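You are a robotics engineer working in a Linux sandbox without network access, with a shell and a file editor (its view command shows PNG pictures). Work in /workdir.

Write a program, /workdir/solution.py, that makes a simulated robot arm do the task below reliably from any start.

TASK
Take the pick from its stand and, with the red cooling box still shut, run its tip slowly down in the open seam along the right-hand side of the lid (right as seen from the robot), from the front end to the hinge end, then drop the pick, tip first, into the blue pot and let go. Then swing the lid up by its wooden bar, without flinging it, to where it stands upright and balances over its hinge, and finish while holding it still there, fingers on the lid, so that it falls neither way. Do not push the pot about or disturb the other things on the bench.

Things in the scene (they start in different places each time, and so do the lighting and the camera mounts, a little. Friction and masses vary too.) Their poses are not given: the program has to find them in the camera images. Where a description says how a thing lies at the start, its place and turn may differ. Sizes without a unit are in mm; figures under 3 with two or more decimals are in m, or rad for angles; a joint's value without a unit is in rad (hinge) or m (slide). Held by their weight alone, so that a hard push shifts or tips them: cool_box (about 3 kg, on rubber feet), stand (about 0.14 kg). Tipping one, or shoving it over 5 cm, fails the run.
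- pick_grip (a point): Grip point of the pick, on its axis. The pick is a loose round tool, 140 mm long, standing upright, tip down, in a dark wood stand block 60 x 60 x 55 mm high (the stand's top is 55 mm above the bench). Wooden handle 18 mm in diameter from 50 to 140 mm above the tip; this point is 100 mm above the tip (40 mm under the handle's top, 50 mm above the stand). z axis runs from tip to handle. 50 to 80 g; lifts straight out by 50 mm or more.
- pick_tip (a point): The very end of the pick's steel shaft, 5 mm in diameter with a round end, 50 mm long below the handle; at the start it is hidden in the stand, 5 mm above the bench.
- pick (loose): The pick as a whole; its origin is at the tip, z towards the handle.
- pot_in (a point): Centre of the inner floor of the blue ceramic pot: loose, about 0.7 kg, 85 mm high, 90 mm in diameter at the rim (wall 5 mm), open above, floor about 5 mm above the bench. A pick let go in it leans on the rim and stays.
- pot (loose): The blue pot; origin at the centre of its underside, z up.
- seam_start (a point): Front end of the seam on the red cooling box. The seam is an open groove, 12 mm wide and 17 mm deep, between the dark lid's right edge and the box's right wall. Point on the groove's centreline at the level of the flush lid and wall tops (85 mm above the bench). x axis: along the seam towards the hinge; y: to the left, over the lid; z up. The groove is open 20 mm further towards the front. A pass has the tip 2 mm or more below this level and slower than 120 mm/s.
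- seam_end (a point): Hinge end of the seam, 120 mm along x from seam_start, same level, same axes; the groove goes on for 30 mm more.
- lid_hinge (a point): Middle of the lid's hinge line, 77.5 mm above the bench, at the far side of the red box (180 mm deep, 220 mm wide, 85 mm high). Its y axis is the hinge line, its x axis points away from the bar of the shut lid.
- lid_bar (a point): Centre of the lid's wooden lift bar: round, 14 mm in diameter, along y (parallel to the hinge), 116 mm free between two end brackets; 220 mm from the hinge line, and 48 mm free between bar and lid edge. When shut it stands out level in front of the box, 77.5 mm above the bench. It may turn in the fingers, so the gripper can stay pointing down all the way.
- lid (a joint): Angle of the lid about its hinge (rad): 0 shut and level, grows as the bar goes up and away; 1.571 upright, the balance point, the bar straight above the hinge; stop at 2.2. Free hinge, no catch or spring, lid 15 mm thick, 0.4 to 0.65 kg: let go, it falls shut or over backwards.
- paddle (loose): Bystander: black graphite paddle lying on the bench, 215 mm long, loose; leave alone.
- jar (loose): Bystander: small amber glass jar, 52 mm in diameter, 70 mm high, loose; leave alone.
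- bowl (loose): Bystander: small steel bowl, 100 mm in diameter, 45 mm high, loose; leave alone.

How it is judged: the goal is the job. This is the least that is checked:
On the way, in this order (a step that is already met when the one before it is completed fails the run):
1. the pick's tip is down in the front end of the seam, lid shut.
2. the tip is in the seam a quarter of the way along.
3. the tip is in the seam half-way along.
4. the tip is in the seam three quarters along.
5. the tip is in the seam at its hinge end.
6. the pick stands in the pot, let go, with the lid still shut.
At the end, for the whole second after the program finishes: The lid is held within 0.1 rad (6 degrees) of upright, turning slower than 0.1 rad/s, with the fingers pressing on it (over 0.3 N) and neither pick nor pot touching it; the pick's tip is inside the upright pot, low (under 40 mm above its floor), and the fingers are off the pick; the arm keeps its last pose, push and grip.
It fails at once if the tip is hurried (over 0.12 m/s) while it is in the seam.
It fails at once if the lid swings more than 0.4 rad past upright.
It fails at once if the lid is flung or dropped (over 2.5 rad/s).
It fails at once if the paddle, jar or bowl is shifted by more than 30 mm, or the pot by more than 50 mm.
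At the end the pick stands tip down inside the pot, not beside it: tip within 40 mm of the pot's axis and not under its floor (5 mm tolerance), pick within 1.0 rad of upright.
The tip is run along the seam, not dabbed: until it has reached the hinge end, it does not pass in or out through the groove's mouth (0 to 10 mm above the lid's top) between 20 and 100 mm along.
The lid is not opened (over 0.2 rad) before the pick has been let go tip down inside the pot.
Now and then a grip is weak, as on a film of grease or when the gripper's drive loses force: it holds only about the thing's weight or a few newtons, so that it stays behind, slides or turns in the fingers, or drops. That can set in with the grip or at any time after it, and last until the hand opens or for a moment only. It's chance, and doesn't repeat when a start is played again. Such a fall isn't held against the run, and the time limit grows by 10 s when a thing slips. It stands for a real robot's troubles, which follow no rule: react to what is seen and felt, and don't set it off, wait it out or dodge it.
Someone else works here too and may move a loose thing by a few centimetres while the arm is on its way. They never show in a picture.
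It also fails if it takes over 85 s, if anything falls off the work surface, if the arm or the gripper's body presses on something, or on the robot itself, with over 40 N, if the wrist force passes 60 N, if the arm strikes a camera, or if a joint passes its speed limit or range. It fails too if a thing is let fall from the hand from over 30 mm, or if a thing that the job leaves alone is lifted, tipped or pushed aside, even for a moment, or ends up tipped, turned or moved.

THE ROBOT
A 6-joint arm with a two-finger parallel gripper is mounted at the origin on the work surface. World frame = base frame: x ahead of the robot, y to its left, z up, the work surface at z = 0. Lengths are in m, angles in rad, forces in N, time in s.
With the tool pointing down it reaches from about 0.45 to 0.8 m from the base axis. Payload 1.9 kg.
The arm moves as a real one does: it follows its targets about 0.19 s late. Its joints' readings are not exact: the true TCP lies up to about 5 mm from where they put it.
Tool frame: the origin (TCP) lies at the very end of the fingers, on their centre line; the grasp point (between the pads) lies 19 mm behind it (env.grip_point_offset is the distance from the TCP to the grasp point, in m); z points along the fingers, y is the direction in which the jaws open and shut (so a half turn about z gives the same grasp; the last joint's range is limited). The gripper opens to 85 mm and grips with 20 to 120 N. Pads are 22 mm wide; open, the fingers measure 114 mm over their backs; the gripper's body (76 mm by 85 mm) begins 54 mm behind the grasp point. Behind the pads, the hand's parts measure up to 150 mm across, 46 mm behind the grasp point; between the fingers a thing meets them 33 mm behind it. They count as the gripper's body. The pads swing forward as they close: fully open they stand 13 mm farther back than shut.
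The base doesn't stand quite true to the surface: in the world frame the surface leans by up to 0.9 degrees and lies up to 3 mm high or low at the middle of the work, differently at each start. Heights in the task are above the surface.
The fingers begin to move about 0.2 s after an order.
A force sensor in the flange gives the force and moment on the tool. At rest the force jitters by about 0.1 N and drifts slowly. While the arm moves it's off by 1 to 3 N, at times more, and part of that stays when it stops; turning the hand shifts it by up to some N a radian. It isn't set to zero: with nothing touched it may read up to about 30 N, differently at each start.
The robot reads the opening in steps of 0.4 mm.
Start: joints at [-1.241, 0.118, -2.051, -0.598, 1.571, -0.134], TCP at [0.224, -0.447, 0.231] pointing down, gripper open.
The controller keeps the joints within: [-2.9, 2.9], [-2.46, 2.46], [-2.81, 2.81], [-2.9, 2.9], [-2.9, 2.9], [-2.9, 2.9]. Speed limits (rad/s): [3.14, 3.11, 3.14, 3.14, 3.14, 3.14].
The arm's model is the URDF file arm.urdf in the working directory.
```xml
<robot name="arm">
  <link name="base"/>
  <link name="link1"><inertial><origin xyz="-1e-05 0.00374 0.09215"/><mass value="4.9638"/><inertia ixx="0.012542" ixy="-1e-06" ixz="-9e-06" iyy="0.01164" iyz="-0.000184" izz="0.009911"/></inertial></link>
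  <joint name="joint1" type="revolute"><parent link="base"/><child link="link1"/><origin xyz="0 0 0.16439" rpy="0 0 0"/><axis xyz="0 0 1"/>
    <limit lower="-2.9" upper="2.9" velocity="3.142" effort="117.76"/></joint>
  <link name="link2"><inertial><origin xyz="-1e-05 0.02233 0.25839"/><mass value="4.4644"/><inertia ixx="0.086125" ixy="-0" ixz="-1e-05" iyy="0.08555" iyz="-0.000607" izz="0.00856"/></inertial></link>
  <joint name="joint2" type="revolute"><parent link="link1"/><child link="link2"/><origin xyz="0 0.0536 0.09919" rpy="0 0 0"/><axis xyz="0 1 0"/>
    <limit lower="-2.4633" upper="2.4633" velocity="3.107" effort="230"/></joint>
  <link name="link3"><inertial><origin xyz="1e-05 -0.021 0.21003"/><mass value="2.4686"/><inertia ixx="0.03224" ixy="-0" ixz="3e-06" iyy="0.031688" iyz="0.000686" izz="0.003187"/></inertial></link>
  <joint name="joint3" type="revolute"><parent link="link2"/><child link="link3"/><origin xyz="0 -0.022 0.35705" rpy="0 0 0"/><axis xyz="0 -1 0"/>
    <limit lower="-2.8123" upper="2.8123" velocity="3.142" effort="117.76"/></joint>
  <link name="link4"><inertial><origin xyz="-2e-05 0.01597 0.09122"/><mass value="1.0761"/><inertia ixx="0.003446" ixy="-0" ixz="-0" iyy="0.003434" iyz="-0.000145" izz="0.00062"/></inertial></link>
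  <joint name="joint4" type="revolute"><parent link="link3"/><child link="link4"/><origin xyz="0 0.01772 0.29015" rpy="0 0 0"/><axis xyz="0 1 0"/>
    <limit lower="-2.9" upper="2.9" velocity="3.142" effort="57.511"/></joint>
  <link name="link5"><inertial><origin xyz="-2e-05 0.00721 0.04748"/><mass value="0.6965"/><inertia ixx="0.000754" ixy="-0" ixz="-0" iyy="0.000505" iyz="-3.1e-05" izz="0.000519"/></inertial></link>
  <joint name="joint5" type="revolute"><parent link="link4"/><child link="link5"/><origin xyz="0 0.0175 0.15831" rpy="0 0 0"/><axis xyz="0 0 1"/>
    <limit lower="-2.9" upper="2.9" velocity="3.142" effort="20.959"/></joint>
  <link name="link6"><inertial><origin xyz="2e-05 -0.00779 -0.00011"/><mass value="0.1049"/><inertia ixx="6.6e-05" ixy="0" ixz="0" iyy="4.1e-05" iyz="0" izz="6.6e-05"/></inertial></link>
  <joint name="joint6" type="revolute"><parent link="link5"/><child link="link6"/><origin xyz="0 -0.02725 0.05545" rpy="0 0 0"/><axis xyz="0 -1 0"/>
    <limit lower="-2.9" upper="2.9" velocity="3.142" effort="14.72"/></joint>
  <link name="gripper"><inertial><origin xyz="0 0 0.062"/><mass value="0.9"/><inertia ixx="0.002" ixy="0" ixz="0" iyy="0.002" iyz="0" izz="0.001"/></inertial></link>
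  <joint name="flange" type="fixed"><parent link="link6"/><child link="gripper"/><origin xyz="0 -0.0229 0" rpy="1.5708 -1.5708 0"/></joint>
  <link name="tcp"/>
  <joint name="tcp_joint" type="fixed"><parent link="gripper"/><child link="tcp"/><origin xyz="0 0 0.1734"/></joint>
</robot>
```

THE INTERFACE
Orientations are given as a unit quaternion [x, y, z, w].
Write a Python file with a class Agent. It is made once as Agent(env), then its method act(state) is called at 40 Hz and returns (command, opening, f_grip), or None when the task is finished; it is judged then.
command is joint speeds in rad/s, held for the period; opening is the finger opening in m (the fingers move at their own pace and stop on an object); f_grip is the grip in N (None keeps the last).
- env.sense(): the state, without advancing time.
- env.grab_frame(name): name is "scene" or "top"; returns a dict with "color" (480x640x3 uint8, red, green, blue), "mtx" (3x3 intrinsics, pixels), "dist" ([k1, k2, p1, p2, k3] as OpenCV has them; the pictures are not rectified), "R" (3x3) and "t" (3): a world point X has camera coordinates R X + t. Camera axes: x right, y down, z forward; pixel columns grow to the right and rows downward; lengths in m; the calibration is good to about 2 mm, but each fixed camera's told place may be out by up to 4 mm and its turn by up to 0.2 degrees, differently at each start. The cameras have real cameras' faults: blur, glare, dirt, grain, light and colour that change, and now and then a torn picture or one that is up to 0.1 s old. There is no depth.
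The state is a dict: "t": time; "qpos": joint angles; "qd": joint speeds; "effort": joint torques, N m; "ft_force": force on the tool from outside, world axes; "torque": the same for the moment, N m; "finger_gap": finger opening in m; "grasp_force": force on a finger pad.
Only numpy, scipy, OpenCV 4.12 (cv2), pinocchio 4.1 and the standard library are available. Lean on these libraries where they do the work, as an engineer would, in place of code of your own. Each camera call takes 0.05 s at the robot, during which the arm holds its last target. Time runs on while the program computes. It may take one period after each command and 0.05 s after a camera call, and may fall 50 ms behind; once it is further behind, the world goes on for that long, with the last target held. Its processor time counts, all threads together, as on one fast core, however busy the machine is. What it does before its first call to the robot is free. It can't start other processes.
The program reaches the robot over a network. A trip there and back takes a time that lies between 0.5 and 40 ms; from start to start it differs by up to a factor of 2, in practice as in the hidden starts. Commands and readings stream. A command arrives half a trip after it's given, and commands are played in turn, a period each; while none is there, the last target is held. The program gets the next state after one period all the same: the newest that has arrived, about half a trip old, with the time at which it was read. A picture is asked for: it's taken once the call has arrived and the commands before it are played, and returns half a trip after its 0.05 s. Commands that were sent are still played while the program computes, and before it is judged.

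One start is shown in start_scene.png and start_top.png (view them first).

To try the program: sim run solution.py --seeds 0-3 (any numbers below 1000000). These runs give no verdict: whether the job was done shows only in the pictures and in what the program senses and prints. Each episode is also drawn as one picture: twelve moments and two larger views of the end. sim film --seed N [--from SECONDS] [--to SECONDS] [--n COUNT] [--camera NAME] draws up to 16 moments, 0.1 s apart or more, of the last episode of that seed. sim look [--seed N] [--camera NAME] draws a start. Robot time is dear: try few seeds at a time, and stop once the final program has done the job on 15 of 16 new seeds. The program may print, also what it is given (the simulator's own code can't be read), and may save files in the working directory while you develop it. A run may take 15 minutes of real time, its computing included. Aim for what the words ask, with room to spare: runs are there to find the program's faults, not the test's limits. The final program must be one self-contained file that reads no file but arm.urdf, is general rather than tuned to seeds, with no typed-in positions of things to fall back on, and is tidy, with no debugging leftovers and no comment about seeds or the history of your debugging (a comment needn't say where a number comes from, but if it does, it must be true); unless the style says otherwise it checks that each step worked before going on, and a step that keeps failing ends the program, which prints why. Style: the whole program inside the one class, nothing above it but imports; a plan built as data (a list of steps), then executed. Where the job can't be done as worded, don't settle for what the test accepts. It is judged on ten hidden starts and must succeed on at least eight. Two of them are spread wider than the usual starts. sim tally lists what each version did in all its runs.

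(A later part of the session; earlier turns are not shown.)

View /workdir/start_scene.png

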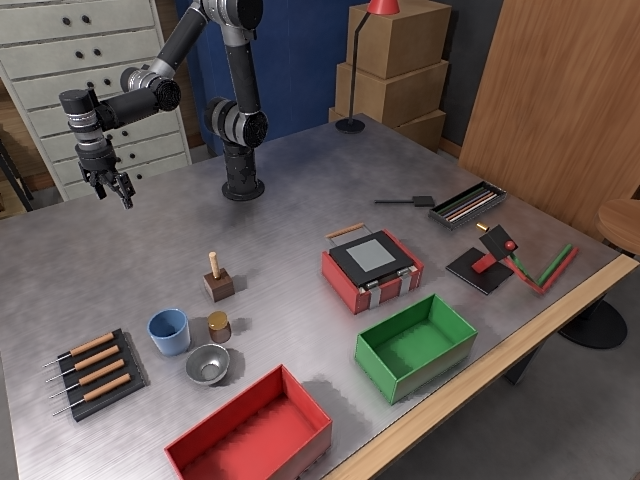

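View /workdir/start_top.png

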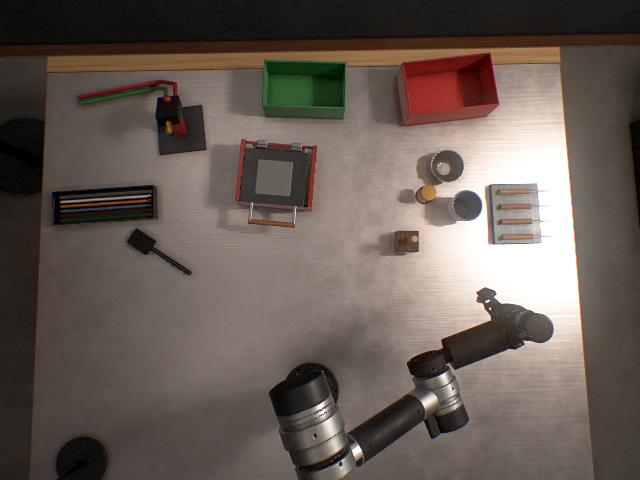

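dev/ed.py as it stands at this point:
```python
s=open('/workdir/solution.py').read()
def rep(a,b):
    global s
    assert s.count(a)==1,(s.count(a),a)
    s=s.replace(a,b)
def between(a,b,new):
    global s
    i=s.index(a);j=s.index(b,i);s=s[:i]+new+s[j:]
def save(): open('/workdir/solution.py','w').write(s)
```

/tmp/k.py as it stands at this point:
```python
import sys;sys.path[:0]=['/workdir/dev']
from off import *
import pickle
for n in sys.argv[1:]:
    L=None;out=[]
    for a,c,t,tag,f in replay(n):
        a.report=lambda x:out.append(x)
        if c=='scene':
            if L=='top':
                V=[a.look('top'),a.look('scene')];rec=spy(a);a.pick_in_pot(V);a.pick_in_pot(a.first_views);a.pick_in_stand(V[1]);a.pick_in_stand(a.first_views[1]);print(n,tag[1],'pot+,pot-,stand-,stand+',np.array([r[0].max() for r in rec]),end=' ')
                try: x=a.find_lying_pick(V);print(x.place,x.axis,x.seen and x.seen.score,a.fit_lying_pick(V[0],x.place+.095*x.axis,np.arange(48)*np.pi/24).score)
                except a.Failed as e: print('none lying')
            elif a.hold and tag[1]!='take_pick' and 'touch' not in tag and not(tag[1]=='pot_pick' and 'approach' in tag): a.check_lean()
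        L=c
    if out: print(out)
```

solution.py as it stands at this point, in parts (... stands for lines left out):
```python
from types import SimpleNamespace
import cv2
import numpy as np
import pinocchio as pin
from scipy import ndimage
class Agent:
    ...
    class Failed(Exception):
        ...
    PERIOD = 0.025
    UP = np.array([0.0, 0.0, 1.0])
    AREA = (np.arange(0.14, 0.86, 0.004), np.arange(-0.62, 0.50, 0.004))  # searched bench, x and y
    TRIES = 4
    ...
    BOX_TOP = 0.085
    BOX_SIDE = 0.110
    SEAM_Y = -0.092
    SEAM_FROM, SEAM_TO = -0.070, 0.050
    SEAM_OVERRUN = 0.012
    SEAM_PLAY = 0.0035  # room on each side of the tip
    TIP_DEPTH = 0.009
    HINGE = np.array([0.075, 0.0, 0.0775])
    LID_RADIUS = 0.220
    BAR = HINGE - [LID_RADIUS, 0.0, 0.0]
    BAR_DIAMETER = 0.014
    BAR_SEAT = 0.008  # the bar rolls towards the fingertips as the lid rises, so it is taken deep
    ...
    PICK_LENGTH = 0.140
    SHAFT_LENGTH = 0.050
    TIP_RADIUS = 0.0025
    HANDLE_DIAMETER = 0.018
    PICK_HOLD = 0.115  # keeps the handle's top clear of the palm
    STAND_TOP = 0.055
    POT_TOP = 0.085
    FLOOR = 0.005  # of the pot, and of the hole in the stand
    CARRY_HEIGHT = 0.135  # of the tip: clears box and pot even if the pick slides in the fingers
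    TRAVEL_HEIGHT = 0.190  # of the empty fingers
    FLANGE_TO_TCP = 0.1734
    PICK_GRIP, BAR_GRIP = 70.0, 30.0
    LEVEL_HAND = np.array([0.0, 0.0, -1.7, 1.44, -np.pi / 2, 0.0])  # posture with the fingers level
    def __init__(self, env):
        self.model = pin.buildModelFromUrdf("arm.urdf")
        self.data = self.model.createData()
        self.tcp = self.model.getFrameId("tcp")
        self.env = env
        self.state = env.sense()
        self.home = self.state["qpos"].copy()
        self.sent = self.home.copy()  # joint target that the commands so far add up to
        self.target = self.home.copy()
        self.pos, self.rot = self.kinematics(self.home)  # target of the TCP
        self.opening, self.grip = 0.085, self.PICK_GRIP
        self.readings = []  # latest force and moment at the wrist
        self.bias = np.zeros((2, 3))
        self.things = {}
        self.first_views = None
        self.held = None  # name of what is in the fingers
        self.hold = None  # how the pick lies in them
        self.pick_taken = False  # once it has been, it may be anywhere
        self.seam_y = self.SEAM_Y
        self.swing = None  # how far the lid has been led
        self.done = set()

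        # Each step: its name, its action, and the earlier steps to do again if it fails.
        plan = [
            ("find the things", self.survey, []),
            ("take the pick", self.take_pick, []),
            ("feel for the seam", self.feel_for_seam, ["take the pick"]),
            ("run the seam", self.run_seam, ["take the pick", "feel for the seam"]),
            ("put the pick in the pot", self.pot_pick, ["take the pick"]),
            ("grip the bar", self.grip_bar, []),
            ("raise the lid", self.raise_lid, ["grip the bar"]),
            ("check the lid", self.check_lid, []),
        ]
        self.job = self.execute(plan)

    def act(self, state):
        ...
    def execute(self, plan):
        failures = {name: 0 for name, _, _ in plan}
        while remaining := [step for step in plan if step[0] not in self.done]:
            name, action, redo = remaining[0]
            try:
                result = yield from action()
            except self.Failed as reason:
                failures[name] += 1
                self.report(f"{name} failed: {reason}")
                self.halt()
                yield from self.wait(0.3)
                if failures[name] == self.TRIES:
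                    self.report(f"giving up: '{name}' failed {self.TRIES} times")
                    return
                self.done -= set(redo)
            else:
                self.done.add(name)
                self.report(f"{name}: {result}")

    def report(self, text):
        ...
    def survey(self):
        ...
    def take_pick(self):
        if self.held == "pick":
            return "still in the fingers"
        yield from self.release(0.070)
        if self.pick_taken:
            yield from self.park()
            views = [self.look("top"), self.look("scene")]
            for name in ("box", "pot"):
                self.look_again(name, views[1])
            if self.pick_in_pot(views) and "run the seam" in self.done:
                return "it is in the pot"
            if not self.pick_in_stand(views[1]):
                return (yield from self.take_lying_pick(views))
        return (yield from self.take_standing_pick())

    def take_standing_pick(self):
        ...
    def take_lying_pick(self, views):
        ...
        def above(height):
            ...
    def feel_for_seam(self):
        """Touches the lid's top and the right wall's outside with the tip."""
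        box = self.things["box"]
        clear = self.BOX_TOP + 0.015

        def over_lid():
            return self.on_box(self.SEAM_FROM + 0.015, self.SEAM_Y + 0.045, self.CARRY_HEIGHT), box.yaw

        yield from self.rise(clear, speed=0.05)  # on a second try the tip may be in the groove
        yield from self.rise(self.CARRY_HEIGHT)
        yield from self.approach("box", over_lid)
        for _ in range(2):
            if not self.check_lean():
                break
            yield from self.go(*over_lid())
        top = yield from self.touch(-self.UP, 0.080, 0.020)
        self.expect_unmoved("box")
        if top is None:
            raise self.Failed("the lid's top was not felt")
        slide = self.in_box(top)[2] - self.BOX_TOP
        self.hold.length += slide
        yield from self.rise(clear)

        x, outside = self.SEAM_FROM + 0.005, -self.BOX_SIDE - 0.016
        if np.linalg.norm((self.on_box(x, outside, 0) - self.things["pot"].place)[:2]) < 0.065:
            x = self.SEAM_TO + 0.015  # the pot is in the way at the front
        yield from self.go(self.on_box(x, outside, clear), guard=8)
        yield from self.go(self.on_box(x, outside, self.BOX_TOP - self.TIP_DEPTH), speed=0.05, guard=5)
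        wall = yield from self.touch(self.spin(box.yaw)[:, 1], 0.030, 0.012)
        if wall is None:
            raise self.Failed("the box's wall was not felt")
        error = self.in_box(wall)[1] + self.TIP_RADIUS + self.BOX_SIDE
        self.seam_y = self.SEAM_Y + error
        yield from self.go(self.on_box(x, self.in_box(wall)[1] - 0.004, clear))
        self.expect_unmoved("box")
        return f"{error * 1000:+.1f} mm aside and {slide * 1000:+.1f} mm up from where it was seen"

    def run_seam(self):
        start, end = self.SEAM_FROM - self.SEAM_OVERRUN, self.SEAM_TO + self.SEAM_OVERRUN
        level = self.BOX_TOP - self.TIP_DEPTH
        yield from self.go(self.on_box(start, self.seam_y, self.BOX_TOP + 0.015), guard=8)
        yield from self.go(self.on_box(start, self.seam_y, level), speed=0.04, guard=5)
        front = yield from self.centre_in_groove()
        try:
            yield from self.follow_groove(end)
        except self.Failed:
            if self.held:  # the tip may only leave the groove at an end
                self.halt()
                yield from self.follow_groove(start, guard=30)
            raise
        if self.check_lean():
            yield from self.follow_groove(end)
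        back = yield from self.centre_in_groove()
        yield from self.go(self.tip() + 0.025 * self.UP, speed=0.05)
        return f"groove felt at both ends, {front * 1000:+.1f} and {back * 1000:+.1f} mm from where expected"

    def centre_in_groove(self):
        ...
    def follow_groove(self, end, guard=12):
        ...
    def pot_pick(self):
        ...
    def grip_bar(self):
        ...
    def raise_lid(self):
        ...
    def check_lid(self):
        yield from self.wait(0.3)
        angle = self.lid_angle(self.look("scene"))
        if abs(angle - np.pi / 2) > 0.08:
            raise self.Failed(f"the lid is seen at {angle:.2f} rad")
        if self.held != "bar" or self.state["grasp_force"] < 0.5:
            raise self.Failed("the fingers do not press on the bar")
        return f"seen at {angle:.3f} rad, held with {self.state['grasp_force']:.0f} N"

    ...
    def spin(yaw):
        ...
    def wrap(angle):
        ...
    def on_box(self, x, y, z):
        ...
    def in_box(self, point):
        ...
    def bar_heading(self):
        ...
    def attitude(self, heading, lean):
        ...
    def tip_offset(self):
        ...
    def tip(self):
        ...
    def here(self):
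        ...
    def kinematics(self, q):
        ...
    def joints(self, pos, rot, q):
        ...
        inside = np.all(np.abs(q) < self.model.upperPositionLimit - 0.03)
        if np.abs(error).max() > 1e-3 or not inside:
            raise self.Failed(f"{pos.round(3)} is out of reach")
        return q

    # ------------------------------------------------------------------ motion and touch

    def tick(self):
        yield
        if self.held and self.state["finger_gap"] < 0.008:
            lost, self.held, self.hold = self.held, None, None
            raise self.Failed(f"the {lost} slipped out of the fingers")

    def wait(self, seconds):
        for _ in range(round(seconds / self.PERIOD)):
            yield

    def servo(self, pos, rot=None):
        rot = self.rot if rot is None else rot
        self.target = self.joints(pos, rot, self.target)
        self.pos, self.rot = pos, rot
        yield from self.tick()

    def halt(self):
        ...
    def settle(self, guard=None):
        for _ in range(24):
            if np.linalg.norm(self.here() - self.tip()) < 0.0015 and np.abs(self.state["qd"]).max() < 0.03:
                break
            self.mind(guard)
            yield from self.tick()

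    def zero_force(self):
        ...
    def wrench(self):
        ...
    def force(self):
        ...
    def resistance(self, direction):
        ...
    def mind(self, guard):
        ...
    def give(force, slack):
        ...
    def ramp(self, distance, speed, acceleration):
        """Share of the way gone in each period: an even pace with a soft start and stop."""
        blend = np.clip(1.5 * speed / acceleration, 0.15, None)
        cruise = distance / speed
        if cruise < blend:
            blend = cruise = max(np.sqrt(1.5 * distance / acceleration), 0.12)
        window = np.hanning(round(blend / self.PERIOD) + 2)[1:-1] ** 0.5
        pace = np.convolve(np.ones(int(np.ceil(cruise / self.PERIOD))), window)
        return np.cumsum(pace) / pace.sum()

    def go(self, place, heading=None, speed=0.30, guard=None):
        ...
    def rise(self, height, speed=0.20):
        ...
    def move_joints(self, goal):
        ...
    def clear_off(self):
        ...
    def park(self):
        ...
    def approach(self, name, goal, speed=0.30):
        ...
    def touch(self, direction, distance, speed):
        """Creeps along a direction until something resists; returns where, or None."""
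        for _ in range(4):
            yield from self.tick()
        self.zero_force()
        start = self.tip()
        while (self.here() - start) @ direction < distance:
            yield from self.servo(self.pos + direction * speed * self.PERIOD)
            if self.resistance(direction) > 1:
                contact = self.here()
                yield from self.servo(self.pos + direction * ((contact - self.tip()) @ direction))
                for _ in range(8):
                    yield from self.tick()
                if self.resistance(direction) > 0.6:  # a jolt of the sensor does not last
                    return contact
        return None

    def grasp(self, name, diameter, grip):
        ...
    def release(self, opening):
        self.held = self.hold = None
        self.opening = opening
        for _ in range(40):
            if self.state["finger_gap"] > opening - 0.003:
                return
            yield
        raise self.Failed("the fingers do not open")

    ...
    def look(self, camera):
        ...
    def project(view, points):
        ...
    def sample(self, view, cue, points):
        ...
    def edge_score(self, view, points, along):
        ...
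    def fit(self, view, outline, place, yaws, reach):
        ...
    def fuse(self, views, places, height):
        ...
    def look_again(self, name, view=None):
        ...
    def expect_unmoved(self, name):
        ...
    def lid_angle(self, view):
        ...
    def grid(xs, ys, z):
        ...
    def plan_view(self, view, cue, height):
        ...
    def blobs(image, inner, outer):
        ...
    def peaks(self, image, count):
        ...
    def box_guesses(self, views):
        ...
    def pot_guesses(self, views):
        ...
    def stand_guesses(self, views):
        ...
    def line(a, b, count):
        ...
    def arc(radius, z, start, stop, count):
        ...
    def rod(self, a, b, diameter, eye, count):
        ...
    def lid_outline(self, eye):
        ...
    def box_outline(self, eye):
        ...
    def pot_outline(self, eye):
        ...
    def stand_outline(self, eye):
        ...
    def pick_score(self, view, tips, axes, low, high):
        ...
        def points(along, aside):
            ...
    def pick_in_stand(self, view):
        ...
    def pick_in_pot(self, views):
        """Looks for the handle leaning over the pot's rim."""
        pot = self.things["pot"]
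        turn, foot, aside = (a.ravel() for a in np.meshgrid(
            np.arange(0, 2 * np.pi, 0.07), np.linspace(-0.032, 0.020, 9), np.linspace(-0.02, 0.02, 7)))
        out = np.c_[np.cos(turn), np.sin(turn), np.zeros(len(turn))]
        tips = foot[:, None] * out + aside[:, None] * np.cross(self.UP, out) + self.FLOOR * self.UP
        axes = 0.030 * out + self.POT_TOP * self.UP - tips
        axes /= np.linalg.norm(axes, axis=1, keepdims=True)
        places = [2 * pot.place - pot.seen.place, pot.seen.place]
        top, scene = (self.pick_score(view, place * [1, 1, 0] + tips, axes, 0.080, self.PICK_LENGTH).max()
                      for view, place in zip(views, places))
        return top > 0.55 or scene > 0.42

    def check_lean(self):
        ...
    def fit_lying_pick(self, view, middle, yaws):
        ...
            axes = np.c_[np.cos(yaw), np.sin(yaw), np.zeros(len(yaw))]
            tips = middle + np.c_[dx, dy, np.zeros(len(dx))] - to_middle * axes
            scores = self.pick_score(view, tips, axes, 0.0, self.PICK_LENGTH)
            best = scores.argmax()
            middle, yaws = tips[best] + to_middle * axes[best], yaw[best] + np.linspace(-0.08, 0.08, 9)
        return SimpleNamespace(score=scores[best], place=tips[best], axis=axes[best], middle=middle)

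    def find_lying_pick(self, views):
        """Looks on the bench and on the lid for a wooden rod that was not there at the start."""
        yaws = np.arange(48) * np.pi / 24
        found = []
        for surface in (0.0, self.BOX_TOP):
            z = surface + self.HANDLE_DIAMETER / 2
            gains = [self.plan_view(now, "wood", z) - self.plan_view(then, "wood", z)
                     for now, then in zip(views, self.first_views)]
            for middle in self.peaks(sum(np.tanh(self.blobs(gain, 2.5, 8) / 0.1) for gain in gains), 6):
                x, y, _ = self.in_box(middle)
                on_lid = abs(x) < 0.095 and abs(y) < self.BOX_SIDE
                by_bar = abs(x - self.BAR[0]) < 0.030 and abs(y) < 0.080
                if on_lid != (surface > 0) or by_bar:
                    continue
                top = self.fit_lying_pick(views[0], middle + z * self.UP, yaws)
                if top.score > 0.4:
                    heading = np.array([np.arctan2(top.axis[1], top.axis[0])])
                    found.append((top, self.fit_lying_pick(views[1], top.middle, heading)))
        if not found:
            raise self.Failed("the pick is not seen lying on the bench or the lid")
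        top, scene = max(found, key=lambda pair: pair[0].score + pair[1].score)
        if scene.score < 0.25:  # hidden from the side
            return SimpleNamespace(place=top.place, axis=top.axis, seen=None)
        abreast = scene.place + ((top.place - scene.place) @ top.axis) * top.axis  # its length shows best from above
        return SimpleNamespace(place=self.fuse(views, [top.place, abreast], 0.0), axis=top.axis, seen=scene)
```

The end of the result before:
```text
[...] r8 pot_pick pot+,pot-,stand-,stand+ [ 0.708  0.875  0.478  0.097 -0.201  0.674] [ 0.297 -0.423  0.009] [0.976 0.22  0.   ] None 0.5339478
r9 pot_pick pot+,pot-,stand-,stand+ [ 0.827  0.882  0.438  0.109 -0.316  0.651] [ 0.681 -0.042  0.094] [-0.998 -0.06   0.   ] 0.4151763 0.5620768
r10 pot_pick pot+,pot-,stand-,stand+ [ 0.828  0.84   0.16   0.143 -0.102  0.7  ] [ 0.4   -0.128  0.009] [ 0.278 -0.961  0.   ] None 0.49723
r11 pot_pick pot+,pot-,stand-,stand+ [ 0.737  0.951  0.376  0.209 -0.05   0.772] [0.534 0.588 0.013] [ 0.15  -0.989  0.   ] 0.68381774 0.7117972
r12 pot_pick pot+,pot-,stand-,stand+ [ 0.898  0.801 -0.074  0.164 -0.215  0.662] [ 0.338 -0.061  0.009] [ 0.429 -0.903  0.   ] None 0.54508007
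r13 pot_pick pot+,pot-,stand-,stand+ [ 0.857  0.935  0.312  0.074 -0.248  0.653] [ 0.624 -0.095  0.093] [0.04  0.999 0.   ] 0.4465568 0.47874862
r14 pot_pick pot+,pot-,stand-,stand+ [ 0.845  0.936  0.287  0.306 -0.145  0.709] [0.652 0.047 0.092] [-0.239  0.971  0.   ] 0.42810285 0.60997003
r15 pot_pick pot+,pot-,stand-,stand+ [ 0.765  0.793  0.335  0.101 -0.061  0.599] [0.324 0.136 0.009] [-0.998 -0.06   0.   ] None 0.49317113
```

```bash
cd /workdir/dev; python - <<'E'
from ed import *
between('                top = self.fit_lying_pick(views[0]','        if scene.score < 0.25','''                top = self.fit_lying_pick(views[0], middle + z * self.UP, yaws)
                before = self.pick_score(self.first_views[0], top.place[None], top.axis[None], 0.0, self.PICK_LENGTH)
                if top.score > 0.55 and top.score - before[0] > 0.3:
                    found.append(top)
        if not found:
            raise self.Failed("the pick is not seen lying on the bench or the lid")
        best = max(found, key=lambda fit: fit.score)
        heading = np.arctan2(best.axis[1], best.axis[0])
        ways = [[self.fit_lying_pick(view, best.middle, np.array([yaw])) for view in views]
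                for yaw in (heading, heading + np.pi)]
        top, scene = max(ways, key=lambda pair: sum(map(self.shaft_score, views, self.first_views, pair)))
''')
rep('''    def find_lying_pick(''','''    def shaft_score(self, now, then, lying):
        """How clearly a thin line that was not there before runs out from the handle."""
        side = np.cross(self.UP, lying.axis)
        points = lying.place + self.grid(np.linspace(0.006, 0.040, 10), np.array([-0.012, -0.002, 0.002, 0.012]), 0.0) @ [
            lying.axis, side, self.UP]
        change = self.sample(now, "light", points) - self.sample(then, "light", points)
        return np.median(np.abs(change[:, 1:3] - change[:, [0, 3]].mean(1, keepdims=True)).max(1))

    def find_lying_pick(''')
rep('''        points = lying.place + self.grid(np.linspace(0.006, 0.040, 10), np.array([-0.012, -0.002, 0.002, 0.012]), 0.0) @ [
            lying.axis, side, self.UP]
''','''        strip = self.grid(np.linspace(0.006, 0.040, 10), np.array([-0.012, -0.002, 0.002, 0.012]), 0.0)
        points = lying.place + strip @ np.array([lying.axis, side, self.UP])
''')
save()
E
cd ..; sed -i 's/^                try: x=a.find/                a.shaft_score=lambda *x:(lambda r:(print(round(float(r),2),end=" "),r)[1])(Agent.shaft_score(a,*x))\n&/' /tmp/k.py; python /tmp/k.py i6 i7 j16 j18 j19 r{9,11,14} | sed 's/pot+.*stand+ \[[^]]*\]//'
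```

```text
i6 take_pick  0.83 0.45 0.07 0.03 [ 0.504 -0.002  0.095] [0.131 0.991 0.   ] 0.7127267 1.0171947
i6 take_pick  0.79 0.39 0.06 0.04 [ 0.498 -0.001  0.095] [0.131 0.991 0.   ] 0.73193306 1.0297552
i6 pot_pick  none lying
i7 take_pick  0.41 0.19 0.0 0.0 [0.286 0.045 0.009] [-0.625  0.781  0.   ] 0.62615186 0.9022404
i7 take_pick  0.41 0.18 0.01 0.0 [0.286 0.046 0.009] [-0.625  0.781  0.   ] 0.62467223 0.9058031
i7 take_pick  0.41 0.19 0.0 0.0 [0.286 0.045 0.009] [-0.625  0.781  0.   ] 0.6260121 0.90019464
i7 take_pick  0.41 0.19 0.0 0.0 [0.286 0.045 0.009] [-0.625  0.781  0.   ] 0.62644994 0.9028176
j16 take_pick  none lying
j16 pot_pick  none lying
j18 take_pick  0.03 0.01 0.38 0.15 [ 0.635 -0.018  0.01 ] [-0.793 -0.609  0.   ] 0.5836318 0.7815295
j18 take_pick  0.03 0.01 0.38 0.15 [ 0.635 -0.018  0.01 ] [-0.793 -0.609  0.   ] 0.57587963 0.78002405
j18 take_pick  0.02 0.01 0.39 0.15 [ 0.635 -0.018  0.01 ] [-0.793 -0.609  0.   ] 0.5769368 0.78405166
j18 take_pick  0.03 0.0 0.38 0.15 [ 0.635 -0.018  0.01 ] [-0.793 -0.609  0.   ] 0.58406025 0.7825773
j19 take_pick  0.42 0.17 0.0 0.01 [0.52  0.009 0.012] [-0.091 -0.996  0.   ] 0.66711974 0.9446441
j19 pot_pick  none lying
r9 pot_pick  none lying
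r11 pot_pick  none lying
r14 pot_pick  none lying
```

```bash
cd /workdir/dev; python - <<'E'
from ed import *
rep('("check the lid", self.check_lid, []),','("check the lid", self.check_lid, ["grip the bar", "raise the lid"]),')
rep('''        for _ in range(round(seconds / self.PERIOD)):
            yield
''','''        for _ in range(round(seconds / self.PERIOD)):
            yield from self.tick()
''')
rep('''                self.halt()
                yield from self.wait(0.3)
                if failures''','''                self.halt()
                yield from [None] * 12  # lets the arm come to rest
                if failures''')
rep('''                yield from [None] * 12  # lets the arm come to rest
''','''                for _ in range(12):  # lets the arm come to rest
                    yield
''')
rep('''        for _ in range(4):
            yield from self.tick()
        self.zero_force()''','''        yield from self.wait(0.1)
        self.zero_force()''')
rep('''                for _ in range(8):
                    yield from self.tick()
''','''                yield from self.wait(0.2)
''')
rep('''        if self.held == "pick":
            return "still''','''        yield from self.tick()
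        if self.held == "pick":
            return "still''')
rep('''        if self.held != "bar" or self.state''','''        if self.state''')
rep('''    def tick(self):
        yield
''','''    def tick(self):
        """One period, watching that what is held stays in the fingers."""
        yield
''')
rep('np.clip(1.5 * speed / acceleration, 0.15, None)','max(1.5 * speed / acceleration, 0.15)')
rep('''        places = [2 * pot.place - pot.seen.place, pot.seen.place]
''','''        places = [2 * pot.place - pot.seen.place, pot.seen.place]  # as each camera has it
''')
rep('''        self.seam_y = self.SEAM_Y
''','''        self.seam_y = self.SEAM_Y  # as felt with the tip
''')
save()
E
cd ..; awk 'length>120{print FILENAME": "FNR}' solution.py; sed -n 1,330p solution.py
```

```text
from types import SimpleNamespace

import cv2
import numpy as np
import pinocchio as pin
from scipy import ndimage


class Agent:
    """Runs a pick along the cooling box's seam, leaves it in the pot and holds the lid upright.

    Things are found by fitting their outlines to both cameras' pictures and are looked at again
    just before they are touched. The seam is narrower than the cameras' error, so the pick's tip
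    feels for it. Steps and motions are generators that yield once per control period.
    """

    class Failed(Exception):
        """A step did not do what it should."""

    PERIOD = 0.025
    UP = np.array([0.0, 0.0, 1.0])
    AREA = (np.arange(0.14, 0.86, 0.004), np.arange(-0.62, 0.50, 0.004))  # searched bench, x and y
    TRIES = 4

    # The box's frame: origin on the bench under its middle, x towards the hinge, y to the left.
    BOX_TOP = 0.085
    BOX_SIDE = 0.110
    SEAM_Y = -0.092
    SEAM_FROM, SEAM_TO = -0.070, 0.050
    SEAM_OVERRUN = 0.012
    SEAM_PLAY = 0.0035  # room on each side of the tip
    TIP_DEPTH = 0.009
    HINGE = np.array([0.075, 0.0, 0.0775])
    LID_RADIUS = 0.220
    BAR = HINGE - [LID_RADIUS, 0.0, 0.0]
    BAR_DIAMETER = 0.014
    BAR_SEAT = 0.008  # the bar rolls towards the fingertips as the lid rises, so it is taken deep

    # Lengths along the pick are from its tip.
    PICK_LENGTH = 0.140
    SHAFT_LENGTH = 0.050
    TIP_RADIUS = 0.0025
    HANDLE_DIAMETER = 0.018
    PICK_HOLD = 0.115  # keeps the handle's top clear of the palm
    STAND_TOP = 0.055
    POT_TOP = 0.085
    FLOOR = 0.005  # of the pot, and of the hole in the stand

    CARRY_HEIGHT = 0.135  # of the tip: clears box and pot even if the pick slides in the fingers
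    TRAVEL_HEIGHT = 0.190  # of the empty fingers
    FLANGE_TO_TCP = 0.1734
    PICK_GRIP, BAR_GRIP = 70.0, 30.0
    LEVEL_HAND = np.array([0.0, 0.0, -1.7, 1.44, -np.pi / 2, 0.0])  # posture with the fingers level

    def __init__(self, env):
        self.model = pin.buildModelFromUrdf("arm.urdf")
        self.data = self.model.createData()
        self.tcp = self.model.getFrameId("tcp")
        self.env = env
        self.state = env.sense()
        self.home = self.state["qpos"].copy()
        self.sent = self.home.copy()  # joint target that the commands so far add up to
        self.target = self.home.copy()
        self.pos, self.rot = self.kinematics(self.home)  # target of the TCP
        self.opening, self.grip = 0.085, self.PICK_GRIP
        self.readings = []  # latest force and moment at the wrist
        self.bias = np.zeros((2, 3))
        self.things = {}
        self.first_views = None
        self.held = None  # name of what is in the fingers
        self.hold = None  # how the pick lies in them
        self.pick_taken = False  # once it has been, it may be anywhere
        self.seam_y = self.SEAM_Y  # as felt with the tip
        self.swing = None  # how far the lid has been led
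        self.done = set()

        # Each step: its name, its action, and the earlier steps to do again if it fails.
        plan = [
            ("find the things", self.survey, []),
            ("take the pick", self.take_pick, []),
            ("feel for the seam", self.feel_for_seam, ["take the pick"]),
            ("run the seam", self.run_seam, ["take the pick", "feel for the seam"]),
            ("put the pick in the pot", self.pot_pick, ["take the pick"]),
            ("grip the bar", self.grip_bar, []),
            ("raise the lid", self.raise_lid, ["grip the bar"]),
            ("check the lid", self.check_lid, ["grip the bar", "raise the lid"]),
        ]
        self.job = self.execute(plan)

    def act(self, state):
        self.state = state
        self.readings = self.readings[-7:] + [np.array([state["ft_force"], state["torque"]])]
        try:
            next(self.job)
        except StopIteration:
            return None
        speeds = np.clip((self.target - self.sent) / self.PERIOD, -2.4, 2.4)
        self.sent = self.sent + speeds * self.PERIOD
        return speeds, self.opening, self.grip

    def execute(self, plan):
        failures = {name: 0 for name, _, _ in plan}
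        while remaining := [step for step in plan if step[0] not in self.done]:
            name, action, redo = remaining[0]
            try:
                result = yield from action()
            except self.Failed as reason:
                failures[name] += 1
                self.report(f"{name} failed: {reason}")
                self.halt()
                for _ in range(12):  # lets the arm come to rest
                    yield
                if failures[name] == self.TRIES:
                    self.report(f"giving up: '{name}' failed {self.TRIES} times")
                    return
                self.done -= set(redo)
            else:
                self.done.add(name)
                self.report(f"{name}: {result}")

    def report(self, text):
        print(f"{self.state['t']:5.1f} s  {text}")

    # ------------------------------------------------------------------ steps

    def survey(self):
        yield
        views = self.first_views = [self.look("top"), self.look("scene")]
        for name, outline, guesses, turns in (
            ("box", self.box_outline, self.box_guesses(views), np.linspace(-0.35, 0.35, 21)),
            ("pot", self.pot_outline, self.pot_guesses(views), np.zeros(1)),
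            ("stand", self.stand_outline, self.stand_guesses(views), np.arange(-4, 4) * np.pi / 16),
        ):
            fits = [[self.fit(v, outline, place, yaws, 0.018) for v in views] for place, yaws in guesses]
            top, scene = max(fits, key=lambda pair: pair[0].score + pair[1].score)
            if top.score + scene.score < 0.55:
                raise self.Failed(f"the {name} is not to be seen")
            place = self.fuse(views, [top.place, scene.place], self.BOX_TOP)
            self.things[name] = SimpleNamespace(place=place, yaw=top.yaw, seen=scene, outline=outline, turns=turns)
        return ", ".join(f"{name} at {thing.place[:2].round(3)}" for name, thing in self.things.items())

    def take_pick(self):
        yield from self.tick()
        if self.held == "pick":
            return "still in the fingers"
        yield from self.release(0.070)
        if self.pick_taken:
            yield from self.park()
            views = [self.look("top"), self.look("scene")]
            for name in ("box", "pot"):
                self.look_again(name, views[1])
            if self.pick_in_pot(views) and "run the seam" in self.done:
                return "it is in the pot"
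            if not self.pick_in_stand(views[1]):
                return (yield from self.take_lying_pick(views))
        return (yield from self.take_standing_pick())

    def take_standing_pick(self):
        stand = self.things["stand"]
        sight = self.first_views[1]["eye"] - stand.place
        heading = np.arctan2(sight[1], sight[0])  # the fingers stand beside the camera's line of sight
        yield from self.rise(0.160)
        yield from self.approach("stand", lambda: (stand.place + 0.162 * self.UP, heading))
        depth = self.FLOOR + self.PICK_HOLD - self.env.grip_point_offset
        yield from self.go(stand.place + depth * self.UP, speed=0.06, guard=6)
        self.expect_unmoved("stand")
        yield from self.grasp("pick", self.HANDLE_DIAMETER, self.PICK_GRIP)
        self.hold = SimpleNamespace(seat=self.env.grip_point_offset, length=self.PICK_HOLD, lean=0.0)
        self.pick_taken = True
        yield from self.rise(self.CARRY_HEIGHT, speed=0.15)
        return f"from the stand, fingers {self.state['finger_gap'] * 1000:.1f} mm apart"

    def take_lying_pick(self, views):
        """Takes the pick across its handle from above, then turns the hand level so that the tip hangs down."""
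        lying = self.find_lying_pick(views)
        heading = np.arctan2(-lying.axis[1], -lying.axis[0])  # the tool's x axis points to the tip

        def above(height):
            return lying.place + self.PICK_HOLD * lying.axis + height * self.UP

        self.opening = 0.044
        hover = np.r_[above(0)[:2], self.TRAVEL_HEIGHT]
        if np.hypot(*hover[:2]) < 0.35:
            raise self.Failed("the pick lies too near the robot's base to be reached")
        posture = self.joints(hover, self.attitude(np.arctan2(hover[1], hover[0]), 0), self.home)
        twist = self.wrap(np.arctan2(hover[1], hover[0]) - heading + posture[5])
        yield from self.move_joints(np.r_[posture[:5], np.clip(twist, -2.8, 2.8)])
        yield from self.go(above(0.030), guard=8, speed=0.15)
        if lying.seen:
            seen = self.fit_lying_pick(self.look("scene"), lying.seen.middle, np.array([heading + np.pi]))
            if seen.score > 0.7 * lying.seen.score:
                shift = seen.middle - lying.seen.middle
                lying.place = lying.place + shift - (shift @ lying.axis) * lying.axis  # it rolls only sideways
        yield from self.go(above(0.010), speed=0.06, guard=8)
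        surface = yield from self.touch(-self.UP, 0.030, 0.012)
        if surface is None or surface[2] > lying.place[2] - 0.003:
            raise self.Failed("the fingers do not reach down beside the pick")
        yield from self.go(surface + 0.005 * self.UP)  # the pads swing forward as they close
        yield from self.grasp("pick", self.HANDLE_DIAMETER, 100.0)
        yield from self.rise(0.250)
        self.hold = SimpleNamespace(seat=0.008, length=self.PICK_HOLD, lean=-np.pi / 2)
        yield from self.move_joints(np.r_[self.target[0], self.LEVEL_HAND[1:]])
        return "from where it lay"

    def feel_for_seam(self):
        """Touches the lid's top and the right wall's outside with the tip."""
        box = self.things["box"]
        clear = self.BOX_TOP + 0.015

        def over_lid():
            return self.on_box(self.SEAM_FROM + 0.015, self.SEAM_Y + 0.045, self.CARRY_HEIGHT), box.yaw

        yield from self.rise(clear, speed=0.05)  # on a second try the tip may be in the groove
        yield from self.rise(self.CARRY_HEIGHT)
        yield from self.approach("box", over_lid)
        for _ in range(2):
            if not self.check_lean():
                break
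            yield from self.go(*over_lid())
        top = yield from self.touch(-self.UP, 0.080, 0.020)
        self.expect_unmoved("box")
        if top is None:
            raise self.Failed("the lid's top was not felt")
        slide = self.in_box(top)[2] - self.BOX_TOP
        self.hold.length += slide
        yield from self.rise(clear)

        x, outside = self.SEAM_FROM + 0.005, -self.BOX_SIDE - 0.016
        if np.linalg.norm((self.on_box(x, outside, 0) - self.things["pot"].place)[:2]) < 0.065:
            x = self.SEAM_TO + 0.015  # the pot is in the way at the front
        yield from self.go(self.on_box(x, outside, clear), guard=8)
        yield from self.go(self.on_box(x, outside, self.BOX_TOP - self.TIP_DEPTH), speed=0.05, guard=5)
        wall = yield from self.touch(self.spin(box.yaw)[:, 1], 0.030, 0.012)
        if wall is None:
            raise self.Failed("the box's wall was not felt")
        error = self.in_box(wall)[1] + self.TIP_RADIUS + self.BOX_SIDE
        self.seam_y = self.SEAM_Y + error
        yield from self.go(self.on_box(x, self.in_box(wall)[1] - 0.004, clear))
        self.expect_unmoved("box")
        return f"{error * 1000:+.1f} mm aside and {slide * 1000:+.1f} mm up from where it was seen"

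    def run_seam(self):
        start, end = self.SEAM_FROM - self.SEAM_OVERRUN, self.SEAM_TO + self.SEAM_OVERRUN
        level = self.BOX_TOP - self.TIP_DEPTH
        yield from self.go(self.on_box(start, self.seam_y, self.BOX_TOP + 0.015), guard=8)
        yield from self.go(self.on_box(start, self.seam_y, level), speed=0.04, guard=5)
        front = yield from self.centre_in_groove()
        try:
            yield from self.follow_groove(end)
        except self.Failed:
            if self.held:  # the tip may only leave the groove at an end
                self.halt()
                yield from self.follow_groove(start, guard=30)
            raise
        if self.check_lean():
            yield from self.follow_groove(end)
        back = yield from self.centre_in_groove()
        yield from self.go(self.tip() + 0.025 * self.UP, speed=0.05)
        return f"groove felt at both ends, {front * 1000:+.1f} and {back * 1000:+.1f} mm from where expected"

    def centre_in_groove(self):
        """Touches the groove's right side, which shows that the tip is down in it, and returns to the middle."""
        wall = yield from self.touch(-self.spin(self.things["box"].yaw)[:, 1], 0.010, 0.008)
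        if wall is None:
            raise self.Failed("the tip is not in the groove")
        x, y, _ = self.in_box(wall)
        error = y + self.SEAM_PLAY - self.seam_y
        self.seam_y += error
        yield from self.go(self.on_box(x, self.seam_y, self.in_box(self.tip())[2]), speed=0.03)
        return error

    def follow_groove(self, end, guard=12):
        """Draws the tip slowly along the groove, giving way to its sides."""
        axes = self.spin(self.things["box"].yaw)
        speed = 0.0
        while abs(left := end - self.in_box(self.tip())[0]) > 0.0003:
            force = self.force() @ axes
            if np.linalg.norm(force) > guard:
                raise self.Failed("the tip is stuck in the groove")
            speed = min(speed + 0.08 * self.PERIOD, 0.035, np.sqrt(0.16 * abs(left)))
            aside = self.give(force[1], 1.5) * self.PERIOD
            self.seam_y += aside
            yield from self.servo(self.pos + axes @ [np.sign(left) * speed * self.PERIOD, aside, 0])
        yield from self.settle()

    def pot_pick(self):
        pot = self.things["pot"]
        if self.held:
            heading = np.arctan2(pot.place[1], pot.place[0])
            yield from self.rise(self.CARRY_HEIGHT)
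            self.check_lean()
            yield from self.go(pot.place + self.CARRY_HEIGHT * self.UP, heading, guard=15)
            yield from self.approach("pot", lambda: (pot.place + 0.100 * self.UP, heading), speed=0.08)
            yield from self.go(pot.place + 0.045 * self.UP, speed=0.06, guard=6)
            floor = yield from self.touch(-self.UP, 0.060, 0.020)
            self.look_again("pot")
            if floor is None or np.linalg.norm((floor - pot.place)[:2]) > 0.025:
                raise self.Failed("the tip is not on the pot's floor")
            yield from self.release(0.065)
            yield from self.go(self.pos - 0.050 * self.rot[:, 2])
            yield from self.clear_off()
            yield from self.go(self.on_box(*self.BAR[:2], self.TRAVEL_HEIGHT), self.bar_heading())
        views = [self.look("top"), self.look("scene")]
        self.look_again("pot", views[1])
        if not self.pick_in_pot(views):
            raise self.Failed("the pick is not seen in the pot")
        return "felt on its floor and seen leaning in it"

    def grip_bar(self):
        if self.held == "bar":
            return "still in the fingers"
        yield from self.release(0.044)
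        yield from self.rise(0.105)
        x, y, z = self.BAR
        yield from self.go(self.on_box(x, y, self.pos[2]), self.bar_heading())
        yield from self.approach("box", lambda: (self.on_box(x, y, 0.102), self.bar_heading()), speed=0.15)
        depth = z - self.env.grip_point_offset - self.BAR_SEAT
        yield from self.go(self.on_box(x, y, depth), speed=0.045, guard=6)
        self.expect_unmoved("box")
        yield from self.grasp("bar", self.BAR_DIAMETER, self.BAR_GRIP)
        # Where the TCP would be if the bar were on the hinge line.
        centre = self.here() + self.LID_RADIUS * self.spin(self.things["box"].yaw)[:, 0]
        self.swing = SimpleNamespace(centre=centre, radius=self.LID_RADIUS, phase=0.0)
        return f"{(self.in_box(self.here())[0] - x) * 1000:+.1f} mm from where it was seen"

    def raise_lid(self):
        """Leads the bar round the hinge with the hand pointing down, giving way along the lid and the bar."""
        axes, swing = self.spin(self.things["box"].yaw), self.swing
        peak = 0.0
        while swing.phase < 1.1:  # the last tenth lets the forces die down
```

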